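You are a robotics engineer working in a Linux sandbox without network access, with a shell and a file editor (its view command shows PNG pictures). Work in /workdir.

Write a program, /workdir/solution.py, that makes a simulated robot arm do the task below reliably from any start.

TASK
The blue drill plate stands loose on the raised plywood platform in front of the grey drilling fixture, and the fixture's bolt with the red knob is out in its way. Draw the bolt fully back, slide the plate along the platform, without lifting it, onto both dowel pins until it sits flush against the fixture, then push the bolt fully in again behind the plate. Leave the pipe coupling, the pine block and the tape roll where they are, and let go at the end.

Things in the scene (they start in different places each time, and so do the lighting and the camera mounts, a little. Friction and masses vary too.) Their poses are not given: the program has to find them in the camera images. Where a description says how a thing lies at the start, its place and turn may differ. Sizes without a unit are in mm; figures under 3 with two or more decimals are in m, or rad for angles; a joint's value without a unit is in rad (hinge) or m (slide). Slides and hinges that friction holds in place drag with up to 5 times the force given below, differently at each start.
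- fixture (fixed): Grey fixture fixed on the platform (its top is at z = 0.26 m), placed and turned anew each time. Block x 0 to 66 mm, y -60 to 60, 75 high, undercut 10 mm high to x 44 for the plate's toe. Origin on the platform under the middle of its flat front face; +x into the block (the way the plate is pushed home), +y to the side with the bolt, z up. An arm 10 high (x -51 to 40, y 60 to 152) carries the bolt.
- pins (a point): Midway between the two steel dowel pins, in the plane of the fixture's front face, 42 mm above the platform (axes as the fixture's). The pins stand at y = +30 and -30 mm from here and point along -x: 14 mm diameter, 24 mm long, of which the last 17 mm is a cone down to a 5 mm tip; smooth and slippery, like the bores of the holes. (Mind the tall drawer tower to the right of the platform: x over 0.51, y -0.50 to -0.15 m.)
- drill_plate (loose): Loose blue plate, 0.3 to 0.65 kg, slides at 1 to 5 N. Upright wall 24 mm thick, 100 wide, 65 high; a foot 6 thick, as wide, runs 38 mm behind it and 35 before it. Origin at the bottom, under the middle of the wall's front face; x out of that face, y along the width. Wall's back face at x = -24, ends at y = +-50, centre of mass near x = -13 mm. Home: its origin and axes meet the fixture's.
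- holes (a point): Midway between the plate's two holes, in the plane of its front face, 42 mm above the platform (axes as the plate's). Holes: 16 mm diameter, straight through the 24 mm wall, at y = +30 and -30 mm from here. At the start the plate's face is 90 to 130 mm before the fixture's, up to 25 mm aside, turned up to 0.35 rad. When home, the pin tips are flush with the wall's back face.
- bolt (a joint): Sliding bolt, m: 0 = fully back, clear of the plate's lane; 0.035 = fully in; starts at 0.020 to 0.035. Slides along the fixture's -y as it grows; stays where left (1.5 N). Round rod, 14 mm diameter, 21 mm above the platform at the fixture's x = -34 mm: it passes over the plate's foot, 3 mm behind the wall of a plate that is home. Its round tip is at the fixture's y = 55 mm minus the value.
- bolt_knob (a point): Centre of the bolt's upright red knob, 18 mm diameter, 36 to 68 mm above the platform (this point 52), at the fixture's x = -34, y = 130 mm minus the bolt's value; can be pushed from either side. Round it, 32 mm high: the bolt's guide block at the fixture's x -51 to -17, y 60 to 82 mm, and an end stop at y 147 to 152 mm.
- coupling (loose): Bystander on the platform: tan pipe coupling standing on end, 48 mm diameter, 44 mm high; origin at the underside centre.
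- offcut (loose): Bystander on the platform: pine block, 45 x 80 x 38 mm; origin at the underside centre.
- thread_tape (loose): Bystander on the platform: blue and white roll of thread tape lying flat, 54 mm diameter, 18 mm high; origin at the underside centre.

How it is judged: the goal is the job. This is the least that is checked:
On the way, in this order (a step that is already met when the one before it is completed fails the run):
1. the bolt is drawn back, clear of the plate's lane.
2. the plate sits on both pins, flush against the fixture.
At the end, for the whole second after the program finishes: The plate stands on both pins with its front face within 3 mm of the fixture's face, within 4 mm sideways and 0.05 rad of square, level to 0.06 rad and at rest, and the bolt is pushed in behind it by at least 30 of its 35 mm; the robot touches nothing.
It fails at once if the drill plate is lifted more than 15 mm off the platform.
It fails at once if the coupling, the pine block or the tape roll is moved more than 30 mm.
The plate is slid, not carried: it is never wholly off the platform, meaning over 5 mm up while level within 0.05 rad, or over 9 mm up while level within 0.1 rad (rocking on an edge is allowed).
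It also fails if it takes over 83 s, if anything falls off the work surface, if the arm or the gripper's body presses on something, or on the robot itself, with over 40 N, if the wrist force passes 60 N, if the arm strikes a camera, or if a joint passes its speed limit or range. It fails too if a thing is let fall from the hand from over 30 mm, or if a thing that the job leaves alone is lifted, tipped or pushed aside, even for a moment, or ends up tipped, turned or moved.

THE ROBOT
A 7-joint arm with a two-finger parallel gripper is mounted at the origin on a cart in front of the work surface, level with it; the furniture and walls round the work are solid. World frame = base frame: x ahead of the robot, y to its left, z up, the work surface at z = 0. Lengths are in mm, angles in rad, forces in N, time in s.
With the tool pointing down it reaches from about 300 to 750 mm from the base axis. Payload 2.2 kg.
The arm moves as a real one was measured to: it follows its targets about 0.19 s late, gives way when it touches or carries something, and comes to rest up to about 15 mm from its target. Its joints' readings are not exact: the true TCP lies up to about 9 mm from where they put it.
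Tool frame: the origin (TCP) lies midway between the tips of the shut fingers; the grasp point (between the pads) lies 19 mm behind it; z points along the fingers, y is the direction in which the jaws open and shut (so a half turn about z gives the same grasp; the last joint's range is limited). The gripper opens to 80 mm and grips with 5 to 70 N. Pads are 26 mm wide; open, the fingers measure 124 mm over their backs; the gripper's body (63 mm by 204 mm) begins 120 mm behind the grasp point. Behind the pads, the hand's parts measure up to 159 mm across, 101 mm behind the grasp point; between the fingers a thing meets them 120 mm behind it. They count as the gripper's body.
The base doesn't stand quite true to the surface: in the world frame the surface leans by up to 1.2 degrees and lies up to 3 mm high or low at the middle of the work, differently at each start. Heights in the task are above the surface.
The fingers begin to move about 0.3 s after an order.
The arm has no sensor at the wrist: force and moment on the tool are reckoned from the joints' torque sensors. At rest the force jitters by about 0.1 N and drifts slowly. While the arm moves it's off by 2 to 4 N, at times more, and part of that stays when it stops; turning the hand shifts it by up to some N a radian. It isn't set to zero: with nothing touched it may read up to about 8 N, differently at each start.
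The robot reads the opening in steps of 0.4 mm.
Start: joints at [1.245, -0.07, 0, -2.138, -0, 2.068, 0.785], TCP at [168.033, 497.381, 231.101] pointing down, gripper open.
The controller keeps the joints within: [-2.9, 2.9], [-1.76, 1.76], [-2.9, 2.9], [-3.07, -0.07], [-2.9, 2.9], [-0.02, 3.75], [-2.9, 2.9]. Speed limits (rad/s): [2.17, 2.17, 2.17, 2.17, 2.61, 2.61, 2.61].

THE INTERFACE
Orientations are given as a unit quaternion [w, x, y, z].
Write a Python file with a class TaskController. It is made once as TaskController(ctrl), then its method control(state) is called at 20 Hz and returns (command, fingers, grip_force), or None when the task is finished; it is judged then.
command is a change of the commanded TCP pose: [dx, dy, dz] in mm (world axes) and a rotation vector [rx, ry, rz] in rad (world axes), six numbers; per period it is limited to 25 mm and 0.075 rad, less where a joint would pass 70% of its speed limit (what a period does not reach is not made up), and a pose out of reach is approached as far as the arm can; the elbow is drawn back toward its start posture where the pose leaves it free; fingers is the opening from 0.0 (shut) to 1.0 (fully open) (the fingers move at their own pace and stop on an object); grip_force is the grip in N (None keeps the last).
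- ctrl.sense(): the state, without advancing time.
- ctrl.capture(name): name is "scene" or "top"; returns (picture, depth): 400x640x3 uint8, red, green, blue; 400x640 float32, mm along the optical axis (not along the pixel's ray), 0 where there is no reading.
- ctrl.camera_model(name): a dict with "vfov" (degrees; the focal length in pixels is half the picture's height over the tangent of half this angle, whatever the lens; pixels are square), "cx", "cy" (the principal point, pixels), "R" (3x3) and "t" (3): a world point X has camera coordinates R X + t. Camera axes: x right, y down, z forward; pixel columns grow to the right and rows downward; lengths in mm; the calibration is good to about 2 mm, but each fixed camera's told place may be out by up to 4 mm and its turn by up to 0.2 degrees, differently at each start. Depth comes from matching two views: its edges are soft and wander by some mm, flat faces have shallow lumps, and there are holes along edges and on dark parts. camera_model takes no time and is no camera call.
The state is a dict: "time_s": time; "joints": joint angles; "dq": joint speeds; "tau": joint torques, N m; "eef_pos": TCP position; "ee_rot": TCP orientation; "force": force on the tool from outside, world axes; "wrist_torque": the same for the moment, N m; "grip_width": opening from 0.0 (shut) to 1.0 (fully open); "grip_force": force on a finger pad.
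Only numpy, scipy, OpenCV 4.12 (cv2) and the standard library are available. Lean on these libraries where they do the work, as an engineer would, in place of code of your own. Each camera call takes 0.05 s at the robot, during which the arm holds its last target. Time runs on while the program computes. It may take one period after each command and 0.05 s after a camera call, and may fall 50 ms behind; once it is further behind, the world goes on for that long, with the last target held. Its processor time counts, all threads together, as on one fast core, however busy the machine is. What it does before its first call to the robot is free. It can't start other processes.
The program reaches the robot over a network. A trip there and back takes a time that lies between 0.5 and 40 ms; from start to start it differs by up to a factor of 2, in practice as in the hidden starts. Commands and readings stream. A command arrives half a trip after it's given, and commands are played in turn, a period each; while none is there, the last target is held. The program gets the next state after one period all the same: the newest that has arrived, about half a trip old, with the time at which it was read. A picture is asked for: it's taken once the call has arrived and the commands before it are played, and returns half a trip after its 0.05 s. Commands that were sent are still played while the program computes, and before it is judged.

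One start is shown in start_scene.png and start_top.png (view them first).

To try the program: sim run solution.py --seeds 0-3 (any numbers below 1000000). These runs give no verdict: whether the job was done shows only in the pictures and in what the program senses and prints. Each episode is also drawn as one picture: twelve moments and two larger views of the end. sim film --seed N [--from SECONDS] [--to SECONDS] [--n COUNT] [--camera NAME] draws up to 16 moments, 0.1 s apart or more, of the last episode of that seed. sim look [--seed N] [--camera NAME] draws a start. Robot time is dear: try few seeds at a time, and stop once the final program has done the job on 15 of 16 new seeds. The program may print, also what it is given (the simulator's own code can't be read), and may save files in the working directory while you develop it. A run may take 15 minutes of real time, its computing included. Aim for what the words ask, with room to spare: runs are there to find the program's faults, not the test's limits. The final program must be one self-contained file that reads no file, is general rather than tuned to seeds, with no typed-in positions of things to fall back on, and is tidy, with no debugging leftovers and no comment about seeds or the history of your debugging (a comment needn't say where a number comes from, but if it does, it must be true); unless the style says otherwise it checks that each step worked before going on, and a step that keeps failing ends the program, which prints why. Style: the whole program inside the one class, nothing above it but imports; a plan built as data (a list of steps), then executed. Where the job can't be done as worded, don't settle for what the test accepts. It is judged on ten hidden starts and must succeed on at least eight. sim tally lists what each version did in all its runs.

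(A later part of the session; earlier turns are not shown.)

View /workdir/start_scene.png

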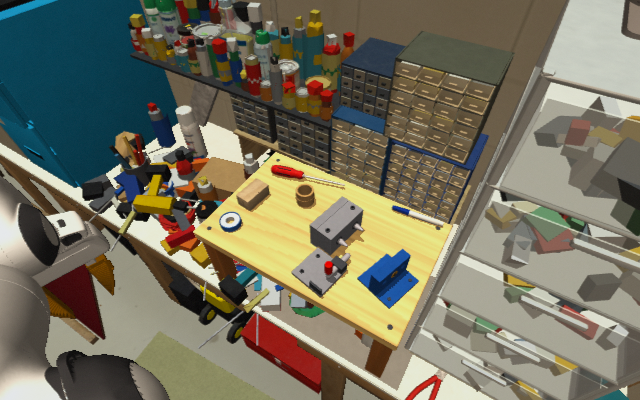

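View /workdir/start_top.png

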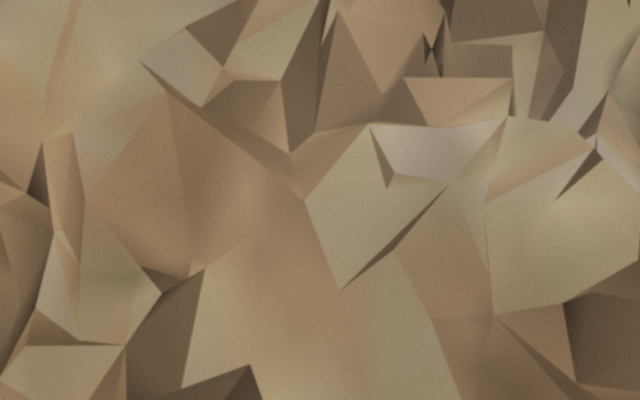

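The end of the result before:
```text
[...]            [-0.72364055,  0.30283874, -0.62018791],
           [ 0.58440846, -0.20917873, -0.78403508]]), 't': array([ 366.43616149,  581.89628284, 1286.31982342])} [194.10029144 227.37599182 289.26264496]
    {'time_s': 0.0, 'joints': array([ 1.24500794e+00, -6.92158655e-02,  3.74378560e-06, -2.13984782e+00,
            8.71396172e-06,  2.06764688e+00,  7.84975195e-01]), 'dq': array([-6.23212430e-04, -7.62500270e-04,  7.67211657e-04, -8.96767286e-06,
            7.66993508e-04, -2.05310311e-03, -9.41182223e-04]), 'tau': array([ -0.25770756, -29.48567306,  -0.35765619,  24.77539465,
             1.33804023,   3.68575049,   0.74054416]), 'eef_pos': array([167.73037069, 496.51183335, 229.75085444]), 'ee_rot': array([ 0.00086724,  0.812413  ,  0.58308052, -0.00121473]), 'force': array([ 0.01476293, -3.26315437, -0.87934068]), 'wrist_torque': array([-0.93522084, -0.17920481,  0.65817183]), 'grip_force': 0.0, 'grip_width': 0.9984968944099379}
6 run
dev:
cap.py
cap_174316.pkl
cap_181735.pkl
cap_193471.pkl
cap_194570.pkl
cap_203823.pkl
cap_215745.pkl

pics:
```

```bash
cd /workdir; cat > dev/v.py <<'E'
import pickle,glob,numpy as np,cv2
rows=[];tops=[]
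for f in sorted(glob.glob('dev/cap_*.pkl')):
    d=pickle.load(open(f,'rb'))
    m=d['scene_m'];print(f,-m['R'].T@m['t'],-d['top_m']['R'].T@d['top_m']['t'])
    im,dp=d['scene'][0]
    rows.append(cv2.resize(im[140:360,180:480,::-1],None,fx=2.2,fy=2.2,interpolation=cv2.INTER_CUBIC))
    tops.append(cv2.resize(d['top'][0][0][...,::-1],None,fx=.5,fy=.5))
cv2.imwrite('dev/a.png',np.vstack([np.hstack(rows[:3]),np.hstack(rows[3:])]))
cv2.imwrite('dev/b.png',np.vstack([np.hstack(tops[:3]),np.hstack(tops[3:])]))
f=200/np.tan(np.radians(m['vfov']/2))
v,u=np.mgrid[:400,:640]
out=[]
for im,dp in d['scene'][:2]:
    P=(np.stack([(u-m['cx'])/f*dp,(v-m['cy'])/f*dp,dp],-1)-m['t'])@m['R']
    z=np.clip((P[...,2]-245)/100*255,0,255).astype('u1');c=cv2.applyColorMap(z,cv2.COLORMAP_TURBO);c[dp==0]=0
    out.append(cv2.resize(c[180:330,270:440],None,fx=5,fy=5,interpolation=0))
a=np.hstack(out)
b=np.hstack([cv2.resize(x[0][180:330,270:440,::-1],None,fx=5,fy=5,interpolation=0) for x in d['scene'][:2]])
cv2.imwrite('dev/c.png',np.vstack([a,b]))
E
python3 dev/v.py; sim look --seed 0 --camera foo
```

View /workdir/dev/a.png

View /workdir/dev/b.png

View /workdir/dev/c.png

```text
dev/cap_174316.pkl [ 132.0656388  -149.58239365  951.31935362] [-196.10942577  433.56331895 1378.78982232]
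dev/cap_181735.pkl [ 126.09834794 -170.22280738  954.33871282] [-173.97582658  454.53910576 1356.77230143]
dev/cap_193471.pkl [ 157.03083821 -140.72424836  967.10523095] [-149.78027801  459.65837484 1359.45983254]
dev/cap_194570.pkl [ 148.9252555  -135.37670852  988.7859589 ] [-154.55375225  461.43639462 1355.75272775]
dev/cap_203823.pkl [ 118.35398444 -174.84375476  958.90917109] [-192.51361644  432.53571265 1374.80453788]
dev/cap_215745.pkl [ 111.52986217 -155.81136586  956.48412329] [-199.22728321  443.21715602 1353.58151492]
refused: cameras: scene, top
```

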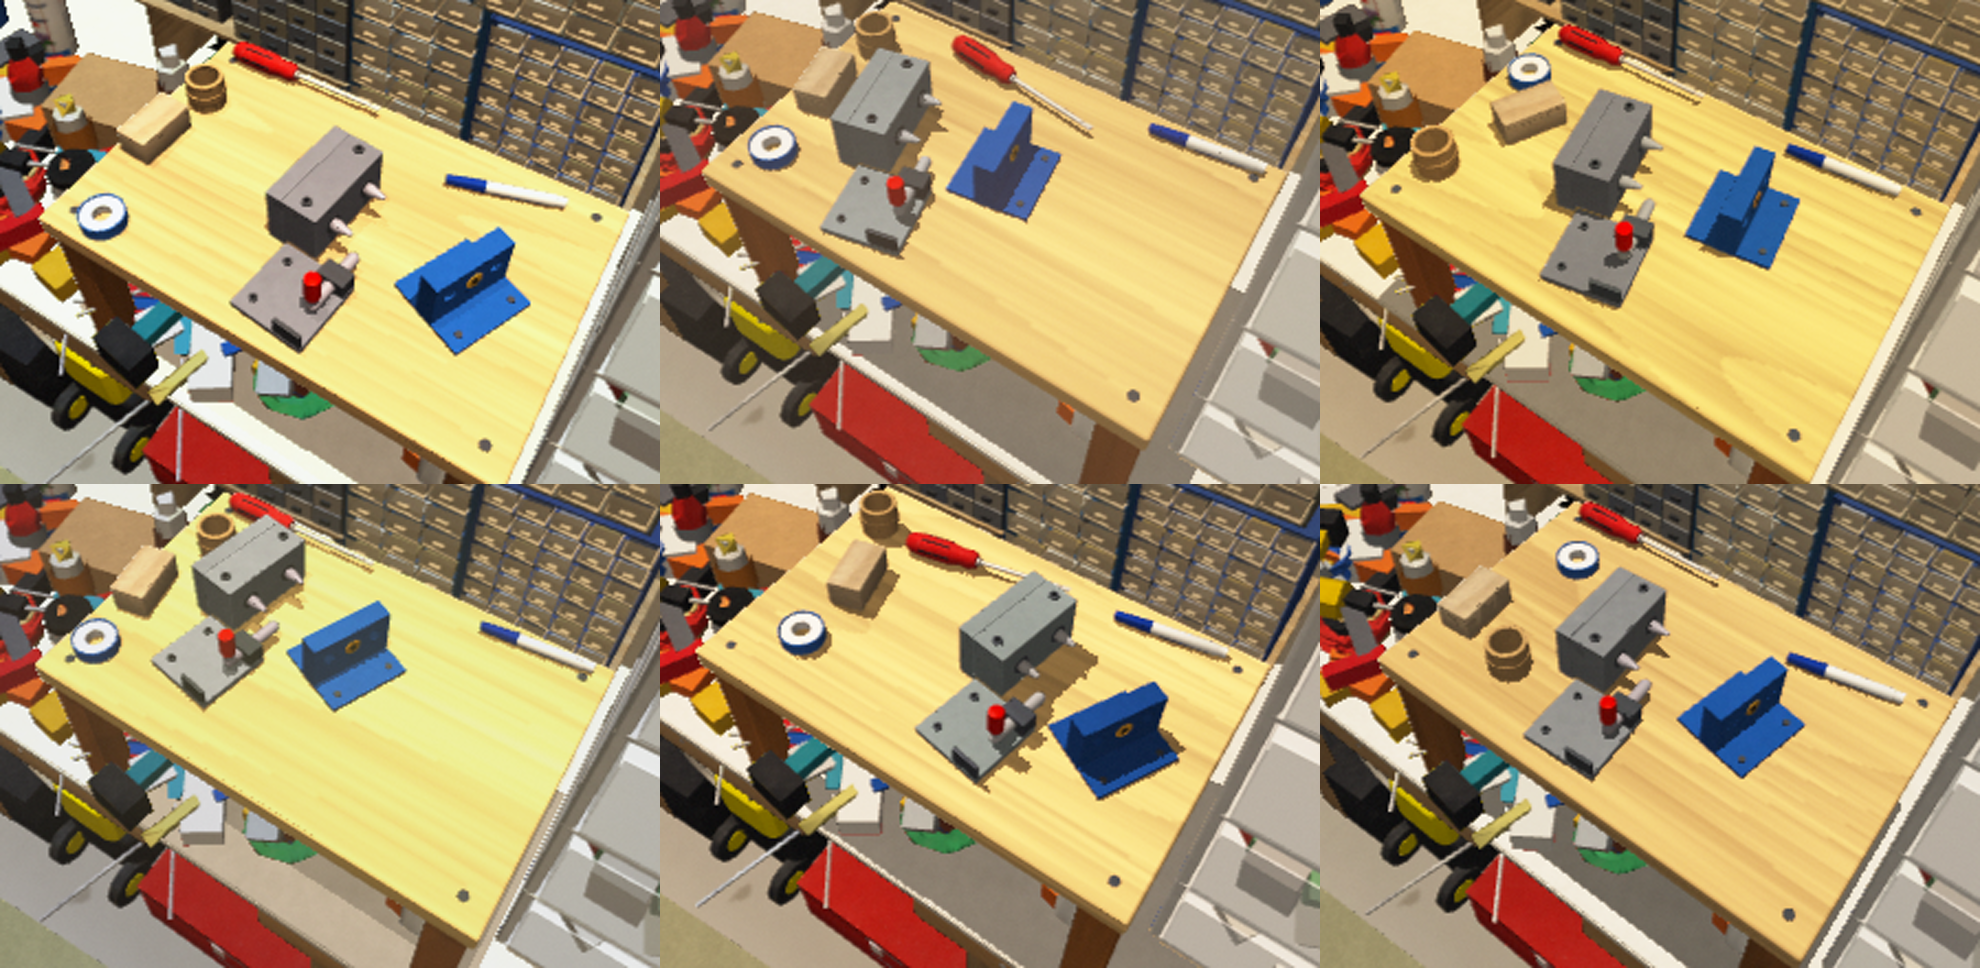

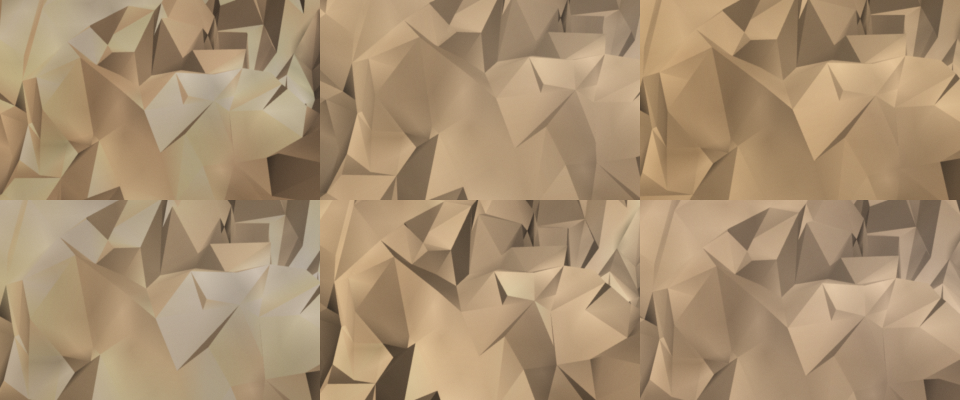

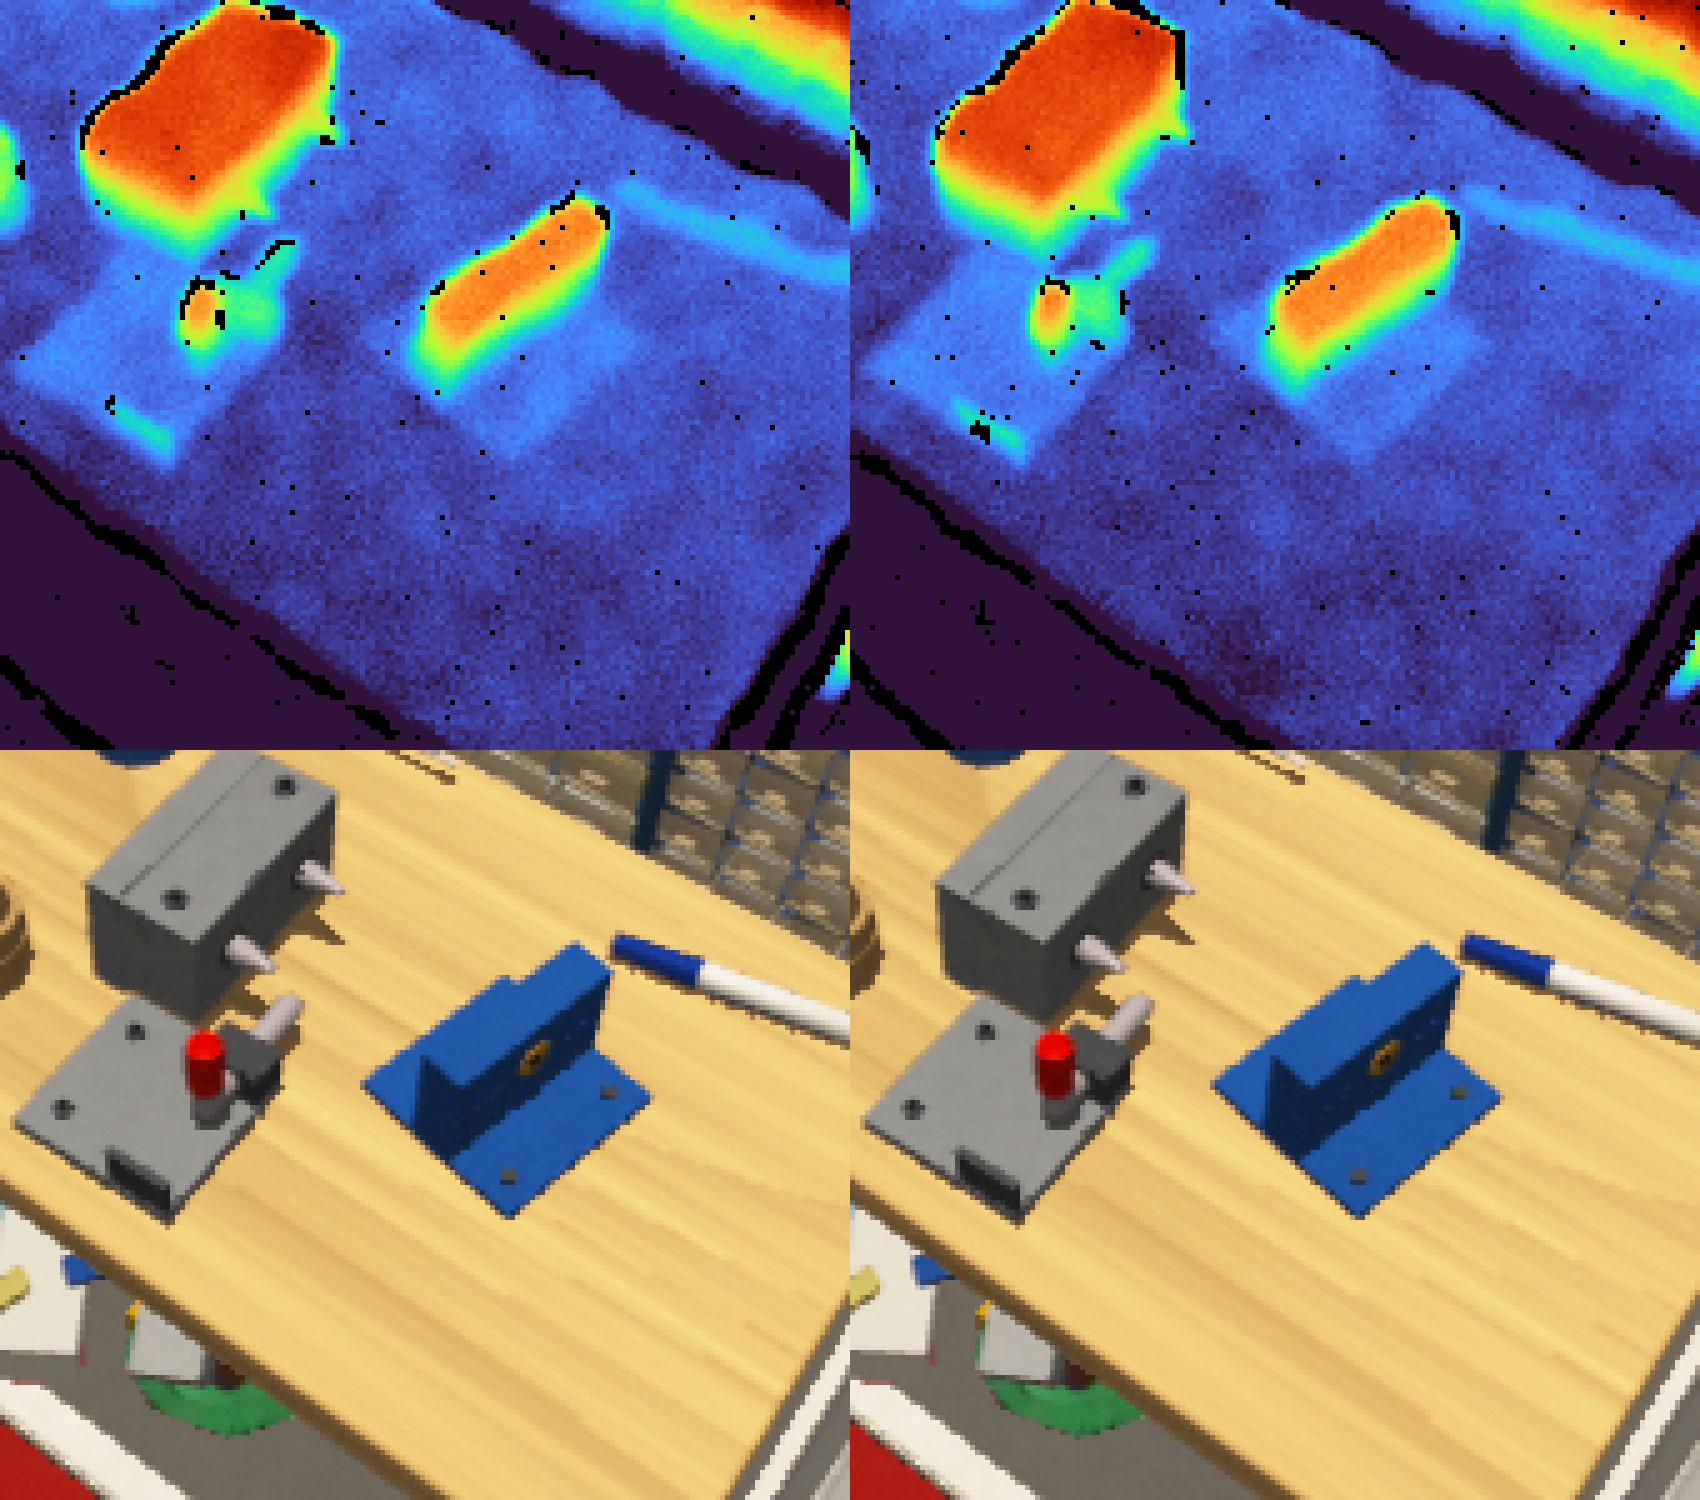

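```bash
cd /workdir; cat > dev/v2.py <<'E'
import pickle,glob,numpy as np,cv2
outs=[]
for fn in sorted(glob.glob('dev/cap_*.pkl'))[1:2]:
    d=pickle.load(open(fn,'rb'));m=d['scene_m']
    f=200/np.tan(np.radians(m['vfov']/2));v,u=np.mgrid[:400,:640]
    im=d['scene'][0][0];dp=np.median([x[1] for x in d['scene']],0)
    P=(np.stack([(u-m['cx'])/f*dp,(v-m['cy'])/f*dp,dp],-1)-m['t'])@m['R']
    ok=dp>0;P=P[ok];C=im[ok][:,::-1];o=np.argsort(P[:,2]);P=P[o];C=C[o]
    A=np.zeros((1000,1300,3),'u1');B=A.copy()
    H=cv2.applyColorMap(np.clip(P[:,2]/800*255,0,255).astype('u1')[:,None],cv2.COLORMAP_TURBO)[:,0]
    for p,c,h in zip(P,C,H):
        q=(int(750-p[1]),int(1000-p[0]))
        cv2.circle(A,q,2,c.tolist(),-1);cv2.circle(B,q,2,h.tolist(),-1)
    for I in (A,B):
        for x in range(0,1000,100): cv2.line(I,(0,1000-x),(1300,1000-x),(255,255,255),1);cv2.putText(I,str(x),(0,998-x),0,.5,(255,255,255))
        for y in range(-500,800,100): cv2.line(I,(750-y,0),(750-y,1000),(255,255,255),1);cv2.putText(I,str(y),(752-y,15),0,.5,(255,255,255))
    cv2.imwrite('dev/a.png',np.vstack([A,B]))
E
python3 dev/v2.py
```

View /workdir/dev/a.png

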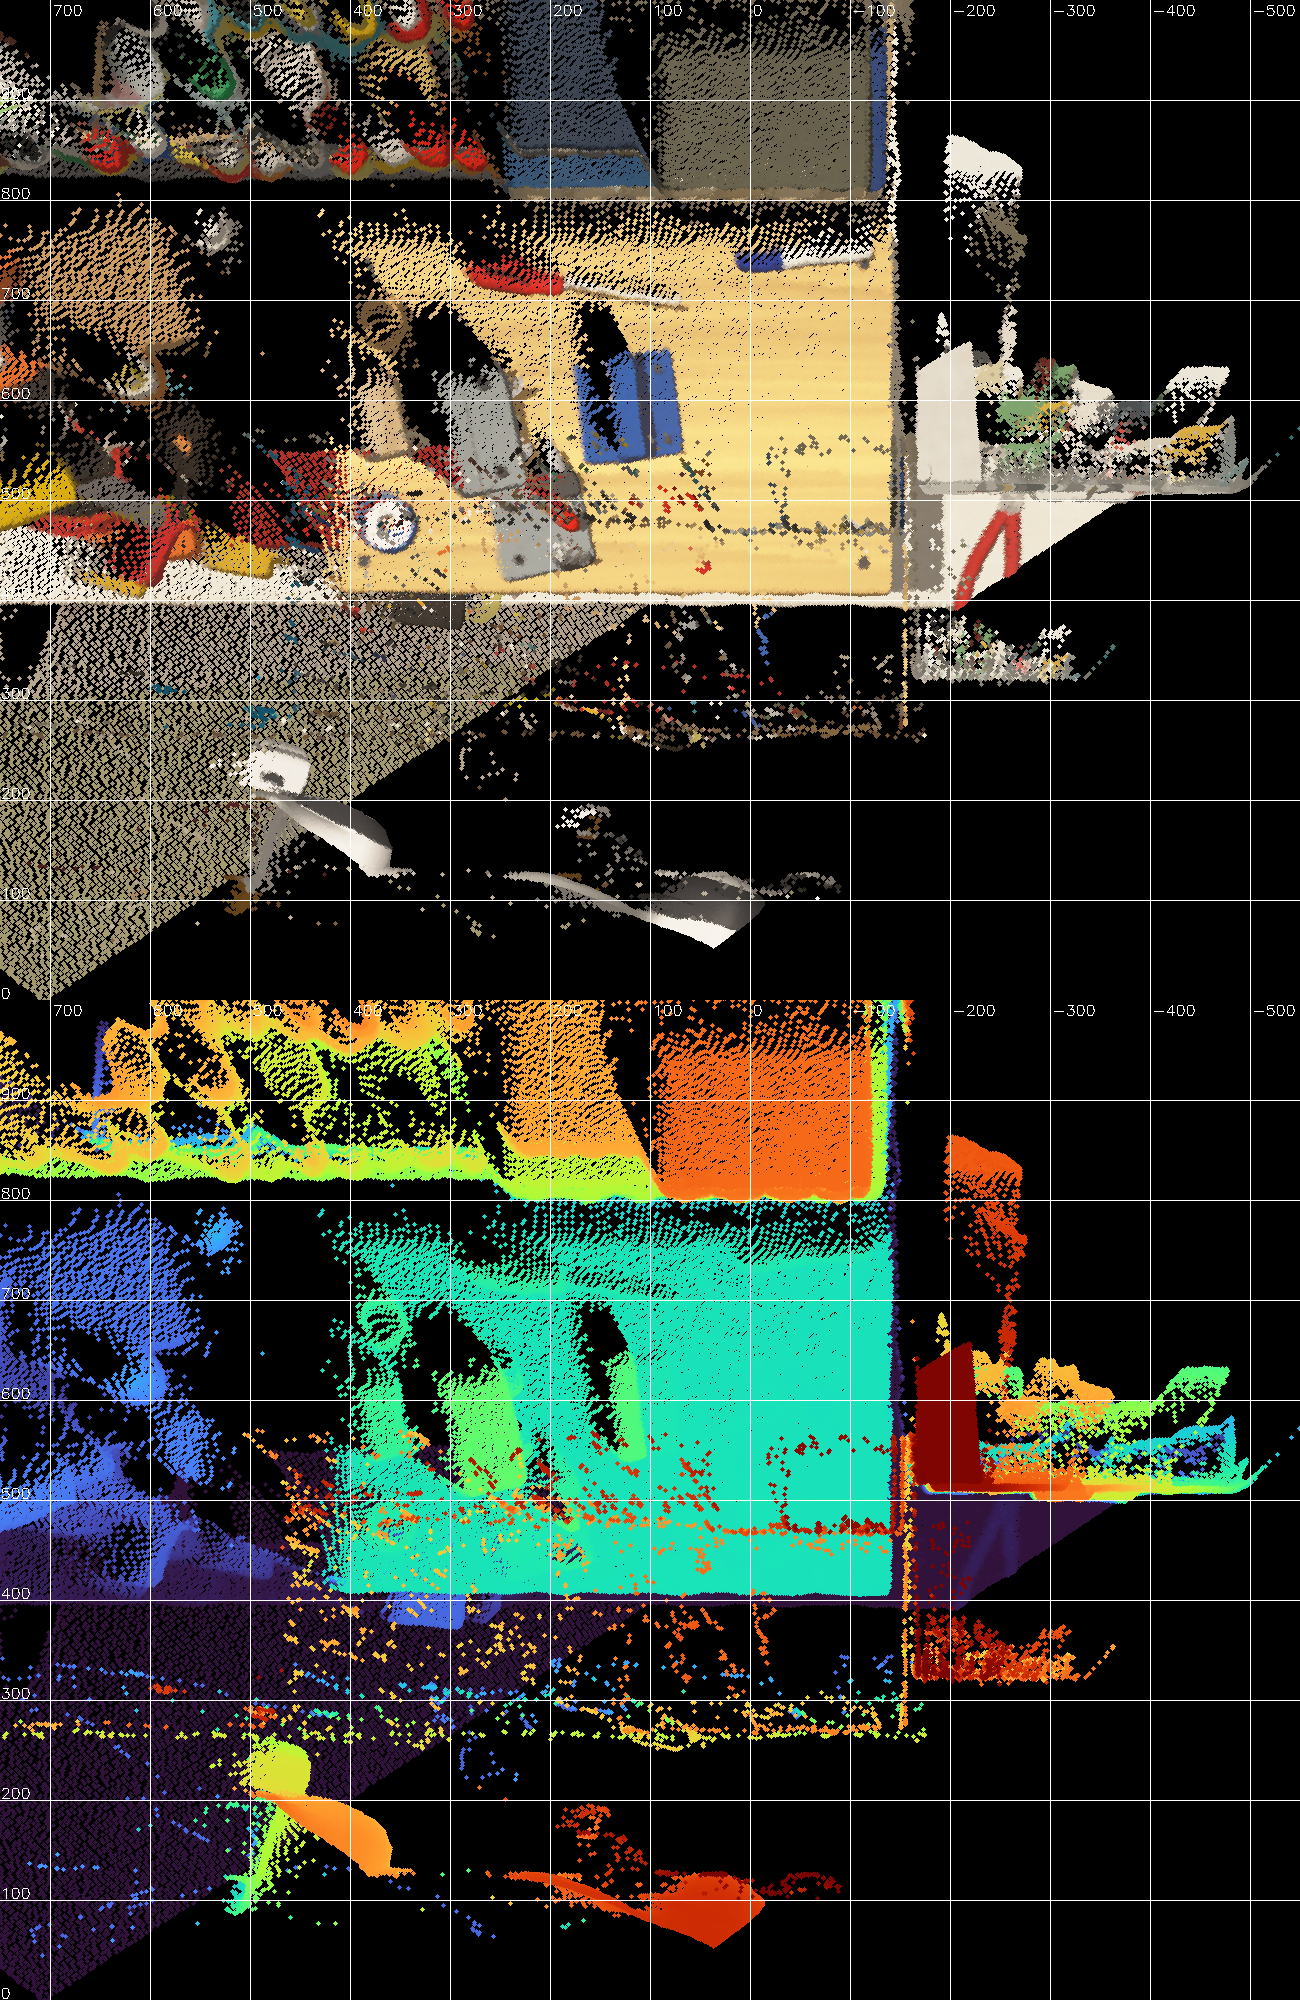

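```bash
cd /workdir; cat > dev/vision.txt <<'E'
    # ------------------------------------------------------------------ vision

    def capture(self):
        """Take a picture; keep its colours and its points in the platform's frame."""
        picture, depth = self.ctrl.capture("scene")
        self.rgb = picture.astype(np.float32)
        self.depth = depth
        self.cloud = self.eye + self.rays * depth[..., None]
        self.cloud[depth <= 0] = np.nan

    def set_camera(self, frame_rot, frame_pos):
        """Express the camera in the frame that the vision works in."""
        cam = self.ctrl.camera_model("scene")
        self.focal = 200.0 / np.tan(np.radians(cam["vfov"]) / 2)
        self.centre = np.array([cam["cx"], cam["cy"]])
        self.cam_rot = np.asarray(cam["R"]) @ frame_rot
        self.eye = -self.cam_rot.T @ (np.asarray(cam["R"]) @ frame_pos + cam["t"])
        v, u = np.mgrid[:400, :640]
        rays = np.dstack([(np.dstack([u, v]) - self.centre) / self.focal, np.ones(u.shape)])
        self.rays = (rays @ self.cam_rot).astype(np.float32)

    def project(self, points):
        cam = (points - self.eye) @ self.cam_rot.T
        return cam[..., :2] / cam[..., 2:] * self.focal + self.centre

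    @staticmethod
    def place(pose, points):
        """Points of a thing at pose (x, y, yaw), in the platform's frame."""
        return Rotation.from_euler("z", pose[2]).apply(points) + [pose[0], pose[1], 0.0]

    @staticmethod
    def local(pose, points):
        """Points of the platform's frame, in the frame of a thing at pose (x, y, yaw)."""
        return Rotation.from_euler("z", -pose[2]).apply(np.asarray(points) - [pose[0], pose[1], 0.0])

    @staticmethod
    def blobs(mask, least):
        """The mask's connected parts of at least so many pixels, largest first."""
        _, labels, stats, _ = cv2.connectedComponentsWithStats(mask.astype(np.uint8))
        areas = stats[1:, cv2.CC_STAT_AREA]
        return [labels == i + 1 for i in np.argsort(-areas) if areas[i] >= least]

    def find_platform(self):
        """Fit the plywood's plane; from here on z is the height above it."""
        self.set_camera(np.eye(3), np.zeros(3))
        self.capture()
        red, _, blue = self.rgb.transpose(2, 0, 1)
        wood = (abs(self.cloud[..., 2] - self.PLATFORM_Z) < 16) & (red - blue > 40)
        parts = self.blobs(cv2.erode(wood.astype(np.uint8), np.ones((5, 5))), 3000)
        if not parts:
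            return "the platform is not in view"
        points = self.cloud[parts[0]][::5]
        middle = points.mean(0)
        design = np.c_[points[:, :2] - middle[:2], np.ones(len(points))]
        plane = least_squares(lambda c: design @ c - points[:, 2], [0, 0, middle[2]],
                              jac=lambda c: design, loss="soft_l1").x
        self.frame_rot = Rotation.from_rotvec([plane[1], -plane[0], 0.0])
        self.frame_pos = np.array([0.0, 0.0, plane[2] - plane[:2] @ middle[:2]])
        self.set_camera(self.frame_rot.as_matrix(), self.frame_pos)
        self.board = cv2.convexHull(points[:, :2].astype(np.float32))
        return None

    def on_board(self, blob):
        x, y = np.median(self.cloud[blob][:, :2], axis=0)
        return cv2.pointPolygonTest(self.board, (float(x), float(y)), False) > 0

    def at_height(self, pixels, height):
        """Where the rays of the masked pixels cross a height."""
        rays = self.rays[pixels]
        return self.eye + rays * ((height - self.eye[2]) / rays[:, 2:])

    def find_top(self, colour, height, size):
        """Centre and long axis of the flat top of this colour, height and size."""
        for blob in self.blobs(colour & (abs(self.cloud[..., 2] - height) < 9), 120):
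            points = self.cloud[blob][:, :2]
            _, axes = np.linalg.eigh(np.cov(points.T))
            extent = np.ptp(points @ axes, axis=0)
            if self.on_board(blob) and np.all(abs(extent - size) < 30):
                return points.mean(0), axes[:, 1]
        return None

    def outline(self, boxes, pose):
        """Points on the silhouette of a body of boxes, and their outward normals in the picture."""
        points, normals, hulls = [], [], []
        for box in boxes:
            corners = np.array(list(itertools.product(*box)), float)
            pixels = self.project(self.place(pose, corners))
            ring = cv2.convexHull(pixels.astype(np.float32), returnPoints=False)[:, 0]
            hulls.append(pixels[ring].astype(np.float32))
            for a, b in zip(ring, np.roll(ring, -1)):
                along = pixels[b] - pixels[a]
                length = np.linalg.norm(along)
                for share in np.arange(1.5, length - 1.5, 1.5) / length:
                    points.append(corners[a] + share * (corners[b] - corners[a]))
                    normals.append([along[1] / length, -along[0] / length])
        points, normals = np.array(points), np.array(normals)
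        beyond = self.project(self.place(pose, points)) + 1.5 * normals
        free = [all(cv2.pointPolygonTest(h, tuple(p), False) < 0 for h in hulls) for p in beyond]
        return points[free], normals[free]

    def fit_outline(self, boxes, pose, colour, reaches):
        """Refine a pose on the colour edges. Returns it and the share of the outline that agrees.

        Red minus blue rises from the grey and the blue parts out on to the plywood, lit or shaded.
        """
        warmth = self.rgb[..., 0] - self.rgb[..., 2]
        colour = colour.astype(np.float32)
        pose = np.array(pose, float)

        def sample(image, spots):
            return cv2.remap(image, spots.astype(np.float32), None, cv2.INTER_LINEAR)

        for reach in reaches:
            points, normals = self.outline(boxes, pose)
            pixels = self.project(self.place(pose, points))
            steps = np.arange(-reach, reach + 0.01, 0.125)
            line = pixels[:, None] + steps[:, None] * normals[:, None]
            across = normals[:, None]
            rise = sample(warmth, line + 0.75 * across) - sample(warmth, line - 0.75 * across)
            rise *= (sample(colour, line - 1.5 * across) > 0.5) & (sample(colour, line + 1.5 * across) < 0.5)
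            found = rise.max(1) > 20
            if found.sum() < 20:
                return pose, 0.0
            edge = (pixels + steps[rise.argmax(1), None] * normals)[found]

            def misfit(trial):
                return np.sum((self.project(self.place(trial, points[found])) - edge) * normals[found], 1)

            fit = least_squares(misfit, pose, loss="cauchy", f_scale=reach / 5, x_scale=[1, 1, 0.02])
            pose = fit.x
        return pose, np.sum(abs(fit.fun) < 0.8) / len(points)

    def colours(self):
        """Masks of the grey, the blue and the red pixels."""
        red, green, blue = self.rgb.transpose(2, 0, 1)
        is_blue = (blue > 1.45 * red + 5) & (blue > 1.1 * green)
        is_red = (red > 2.5 * green + 10) & (red > 2.5 * blue + 10)
        is_grey = (np.ptp(self.rgb, axis=2) < 0.2 * self.rgb.max(2) + 6) & ~is_blue
        return is_grey, is_blue, is_red

    def find_parts(self):
        """Find the fixture and the plate with nothing known of where they are."""
        self.capture()
        grey, blue, _ = self.colours()
        block = self.find_top(grey, 75, (66, 120))
        wall = self.find_top(blue, 65, (24, 100))
        if block is None or wall is None:
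            return "the fixture or the plate is not in view"
        lane = block[0] - wall[0]
        fits = []
        for (middle, axis), ahead, boxes, colour in ((block, 33, self.FIXTURE, grey), (wall, -12, self.PLATE, blue)):
            normal = np.array([axis[1], -axis[0]])
            normal *= np.sign(normal @ lane)
            guess = [*(middle - ahead * normal), np.arctan2(normal[1], normal[0])]
            fits.append(self.fit_outline(boxes, guess, colour, (7, 5, 3, 2, 2)))
        self.fits = fits
        if min(share for _, share in fits) < 0.4:
            return "the outline of the fixture or the plate does not match the picture"
        self.fixture, self.plate = (pose for pose, _ in fits)
        return None

    def see_bolt(self):
        """How far in the bolt is, from the red knob in a new picture; None if that is hidden."""
        self.capture()
        rows, cols = np.nonzero(self.colours()[2])
        pixels = np.c_[cols, rows].astype(float)
        track = self.project(self.place(self.fixture, [[-34, 95, 52], [-34, 130, 52]]))
        near = np.linalg.norm(pixels - track.mean(0), axis=1) < np.linalg.norm(track[1] - track[0]) / 2 + 14
        if near.sum() < 60:
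            return None
        spot = pixels[near].mean(0)
        along = track[0] - track[1]
        self.knob_dbg = near.sum(), (along[0]*(spot - track[1])[1]-along[1]*(spot-track[1])[0]) / np.linalg.norm(along)
        return 35 * (spot - track[1]) @ along / (along @ along)
E
cat > dev/t1.py <<'E'
import pickle,glob,numpy as np,cv2,itertools,time
from scipy.optimize import least_squares
from scipy.spatial.transform import Rotation
exec('''class V:
    PLATFORM_Z=260
    FIXTURE=[((0,66),(-60,60),(10,75)),((44,66),(-60,60),(0,10)),((-51,40),(60,152),(0,10)),((-51,-17),(60,82),(10,32))]
    PLATE=[((-24,0),(-50,50),(0,65)),((-62,35),(-50,50),(0,6))]
'''+open('dev/vision.txt').read())
class C:
    def __init__(s,d): s.d=d;s.i=0
    def capture(s,n): s.i+=1;return s.d[n][s.i%4]
    def camera_model(s,n): return s.d[n+'_m']
outs=[]
for fn in sorted(glob.glob('dev/cap_*.pkl')):
    v=V();v.ctrl=C(pickle.load(open(fn,'rb')))
    for k in range(3):
        t=time.time();e=v.find_platform();e2=v.find_parts();t=time.time()-t
        print(e,e2,np.round(v.frame_rot.as_rotvec(),4),np.round(v.frame_pos[2]+v.frame_rot.apply([560,150,0])[2],1),[(np.round(p,3),round(s,2)) for p,s in v.fits],round(v.see_bolt(),1),v.knob_dbg,round(t,2))
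    im=cv2.resize(v.rgb[...,::-1].astype('u1'),None,fx=5,fy=5,interpolation=0)
    for b,p in((v.FIXTURE,v.fixture),(v.PLATE,v.plate)):
        for q in v.project(v.place(p,v.outline(b,p)[0])): cv2.circle(im,tuple(np.round(q*5+2).astype(int).tolist()),1,(0,0,255),-1)
    c=(v.project(v.place(v.fixture,[-45,30,20]))*5).astype(int)
    outs.append(im[c[1]-300:c[1]+300,c[0]-330:c[0]+370])
cv2.imwrite('dev/a.png',np.vstack([np.hstack(outs[:3]),np.hstack(outs[3:])]))
E
python3 dev/t1.py
```

View /workdir/dev/a.png

```text
None None [ 0.0166 -0.0002  0.    ] 258.7 [(array([584.226, 109.799,   1.482]), np.float64(0.7)), (array([578.483, -16.94 ,   1.163]), np.float64(1.0))] 20.4 (np.int64(102), np.float64(-0.4757324776319671)) 0.53
None None [0.0172 0.0008 0.    ] 258.7 [(array([584.107, 109.757,   1.481]), np.float64(0.7)), (array([578.487, -16.917,   1.163]), np.float64(0.99))] 20.2 (np.int64(104), np.float64(-0.45721756697903)) 0.47
None None [0.017  0.0025 0.    ] 258.8 [(array([584.021, 109.731,   1.481]), np.float64(0.7)), (array([578.458, -16.918,   1.162]), np.float64(0.98))] 20.4 (np.int64(102), np.float64(-0.5022533614833719)) 0.41
None None [0.0131 0.0033 0.    ] 264.6 [(array([576.681, 236.979,   1.785]), np.float64(0.91)), (array([591.298, 135.203,   1.703]), np.float64(0.76))] 23.2 (np.int64(81), np.float64(-0.5973378620601957)) 0.57
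None None [0.0144 0.0042 0.    ] 264.7 [(array([576.551, 236.786,   1.785]), np.float64(0.94)), (array([591.045, 135.18 ,   1.704]), np.float64(0.76))] 23.0 (np.int64(81), np.float64(-0.6932623445352011)) 0.42
None None [0.0135 0.0039 0.    ] 264.7 [(array([576.616, 236.899,   1.785]), np.float64(0.92)), (array([591.199, 135.173,   1.704]), np.float64(0.76))] 23.1 (np.int64(80), np.float64(-0.6655424737887137)) 0.39
None None [0.0012 0.0162 0.    ] 258.0 [(array([602.254, 172.272,   1.77 ]), np.float64(0.91)), (array([629.326,  57.833,   1.712]), np.float64(1.0))] 29.2 (np.int64(90), np.float64(-0.23089796868698959)) 0.42
None None [0.0021 0.0155 0.    ] 258.1 [(array([602.326, 172.214,   1.77 ]), np.float64(0.9)), (array([629.386,  57.874,   1.711]), np.float64(1.0))] 29.2 (np.int64(90), np.float64(-0.26740284115747304)) 0.37
None None [0.002  0.0167 0.    ] 258.1 [(array([602.238, 172.206,   1.77 ]), np.float64(0.91)), (array([629.311,  57.828,   1.712]), np.float64(1.0))] 29.2 (np.int64(90), np.float64(-0.26250404699795454)) 0.37
Traceback (most recent call last):
  File "/workdir/dev/t1.py", line 18, in <module>
    print(e,e2,np.round(v.frame_rot.as_rotvec(),4),np.round(v.frame_pos[2]+v.frame_rot.apply([560,150,0])[2],1),[(np.round(p,3),round(s,2)) for p,s in v.fits],round(v.see_bolt(),1),v.knob_dbg,round(t,2))
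                                                                                                                                                               ~~~~~^^^^^^^^^^^^^^^^
TypeError: type NoneType doesn't define __round__ method
```

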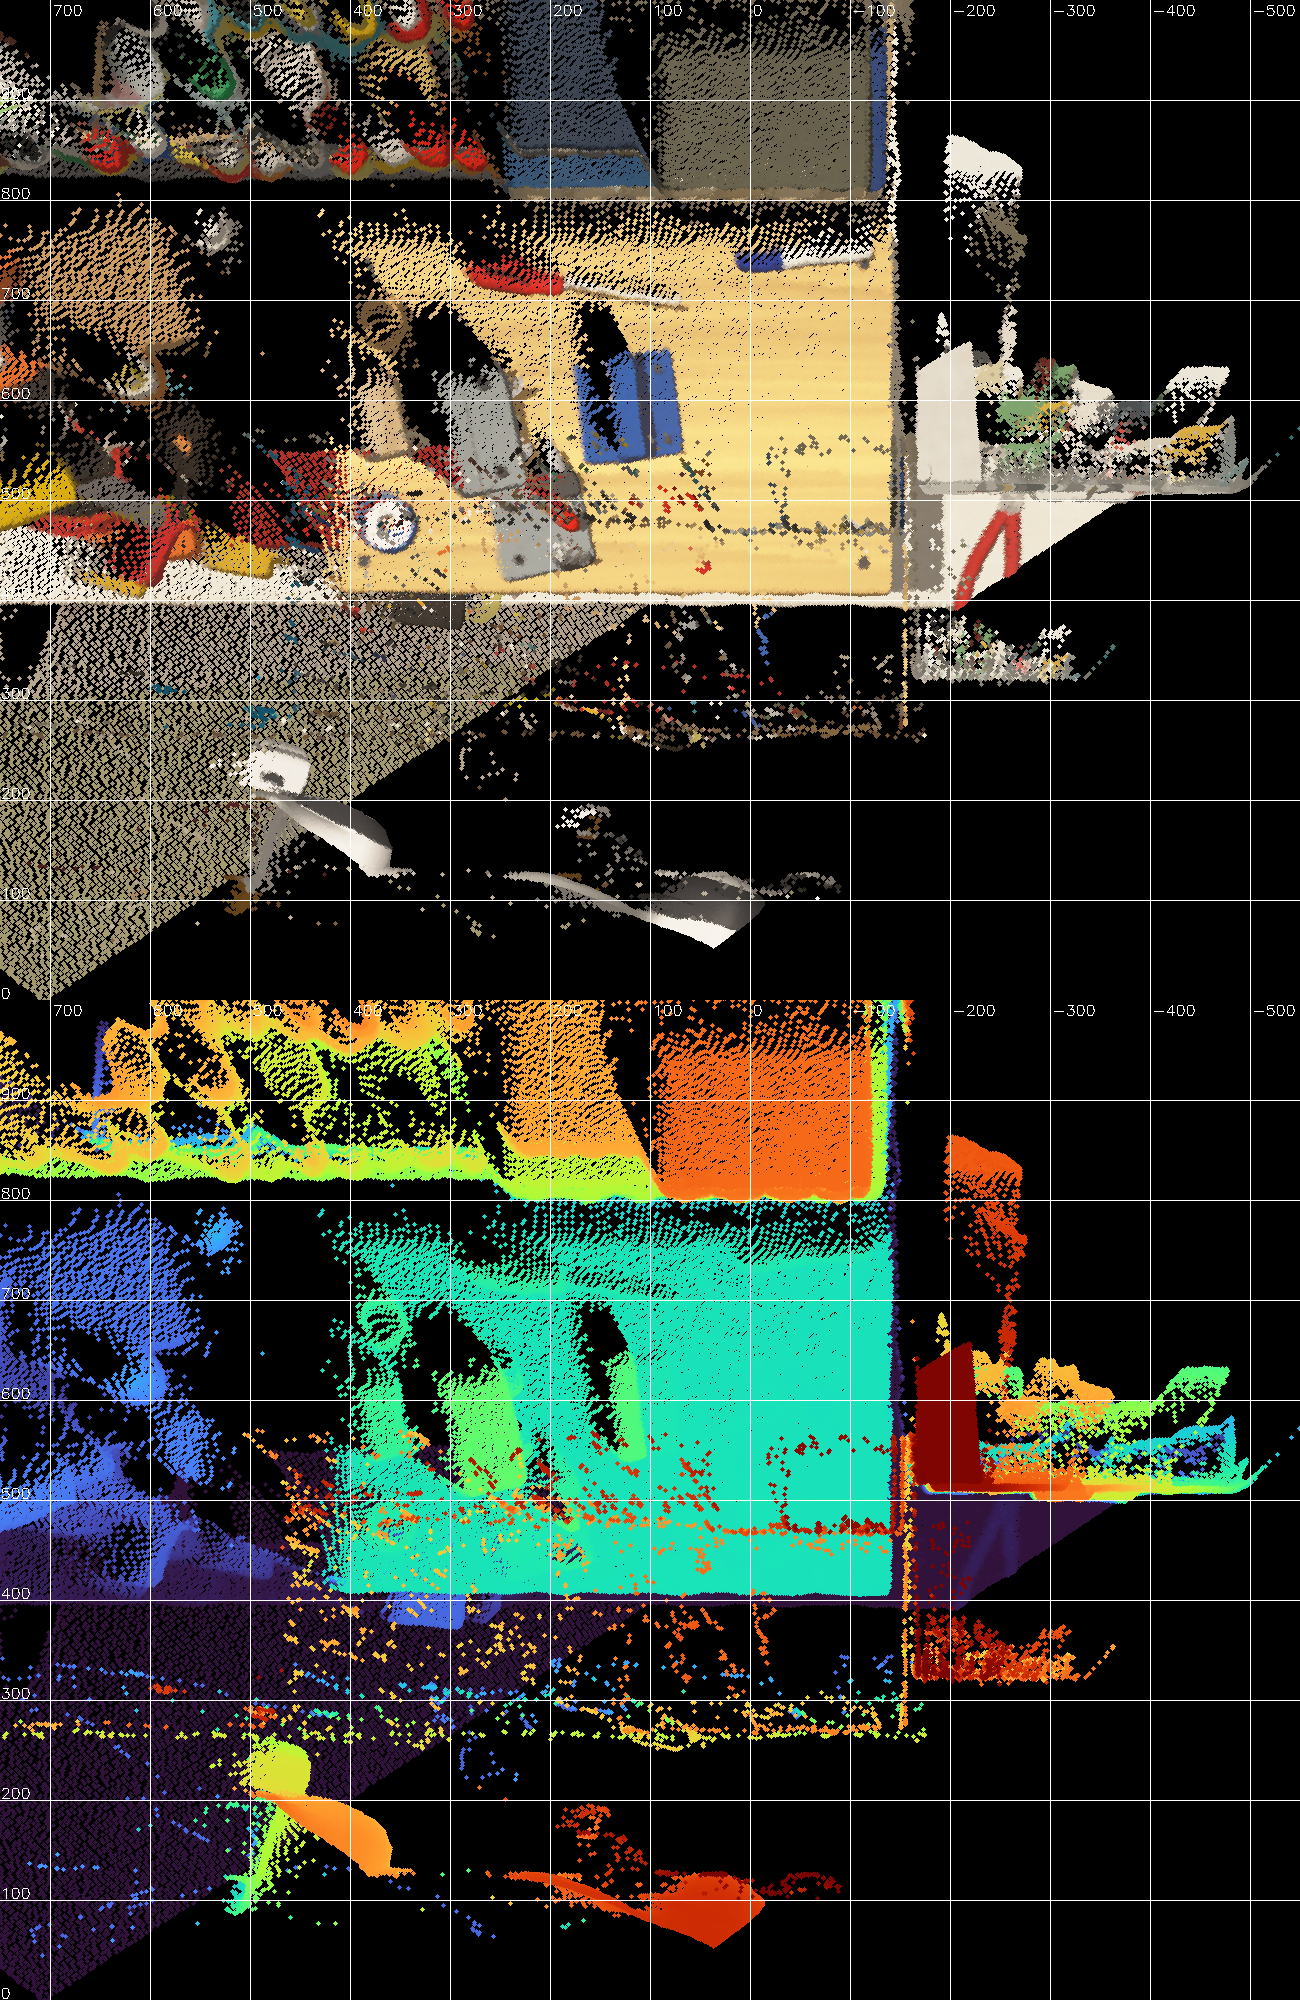

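```bash
cd /workdir; sed -i 's/round(v.see_bolt(),1),v.knob_dbg/v.see_bolt()/; s/range(3)/range(1)/' dev/t1.py
cat >> dev/t1.py <<'E'
for fn in sorted(glob.glob('dev/cap_*.pkl')):
    v=V();v.ctrl=C(pickle.load(open(fn,'rb')));v.find_platform();v.find_parts()
    def c(p,x):
        q=np.round(v.project(v.place(p,x))).astype(int);return v.rgb[q[1],q[0]].astype(int)
    b=v.see_bolt() or 27
    print('top',c(v.fixture,[22,0,75]),'front',c(v.fixture,[0,0,55]),'side',c(v.fixture,[33,60,45]),'ptop',c(v.plate,[-12,0,65]),'pend',c(v.plate,[-12,50,35]),'pback',c(v.plate,[-24,30,20]),'knob',c(v.fixture,[-34,130-b,68]),c(v.fixture,[-34,139-b,50]),'wood',c(v.plate,[-90,0,0]))
E
python3 dev/t1.py
```

View /workdir/dev/a.png

```text
None None [ 0.0166 -0.0002  0.    ] 258.7 [(array([584.226, 109.799,   1.482]), np.float64(0.7)), (array([578.483, -16.94 ,   1.163]), np.float64(1.0))] 20.432813756344615 0.47
None None [0.0131 0.0033 0.    ] 264.6 [(array([576.681, 236.979,   1.785]), np.float64(0.91)), (array([591.298, 135.203,   1.703]), np.float64(0.76))] 23.22889690862109 0.47
None None [0.0012 0.0162 0.    ] 258.0 [(array([602.254, 172.272,   1.77 ]), np.float64(0.91)), (array([629.326,  57.833,   1.712]), np.float64(1.0))] 29.227686659874124 0.42
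None None [-0.0053  0.0133  0.    ] 267.2 [(array([627.274, 241.035,   1.391]), np.float64(0.82)), (array([614.059, 135.411,   1.16 ]), np.float64(0.62))] None 0.36
None None [ 0.0179 -0.005   0.    ] 257.3 [(array([607.   ,  76.138,   1.394]), np.float64(0.84)), (array([577.047, -25.716,   1.079]), np.float64(0.98))] 23.83340540910175 0.39
None None [ 0.0034 -0.0227  0.    ] 253.2 [(array([584.102, 176.029,   1.606]), np.float64(0.87)), (array([592.585,  50.18 ,   1.369]), np.float64(1.0))] 31.600960430625374 0.37
top [177 164 158] front [54 50 50] side [51 46 47] ptop [ 43 118 208] pend [13 28 52] pback [13 37 70] knob [249   5   0] [97  3  0] wood [246 230 137]
top [167 165 156] front [87 79 72] side [90 84 78] ptop [ 69 104 175] pend [64 63 82] pback [63 61 77] knob [236  42  26] [129  45  32] wood [246 218 136]
top [142 138 128] front [68 66 63] side [61 58 55] ptop [ 38  91 156] pend [19 42 71] pback [22 46 78] knob [245   2   0] [129   5   2] wood [243 213 112]
top [188 186 176] front [77 74 64] side [81 80 69] ptop [ 64 123 193] pend [53 61 69] pback [53 64 72] knob [240  41  17] [193 189 179] wood [239 240 154]
top [162 164 156] front [61 62 58] side [62 64 59] ptop [ 29  76 146] pend [17 37 70] pback [15 33 61] knob [230   8   0] [97  5  2] wood [251 229 142]
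top [152 149 145] front [55 54 52] side [60 60 57] ptop [ 36  92 172] pend [15 35 67] pback [14 32 62] knob [233   6   0] [101   8   2] wood [248 219 134]
```

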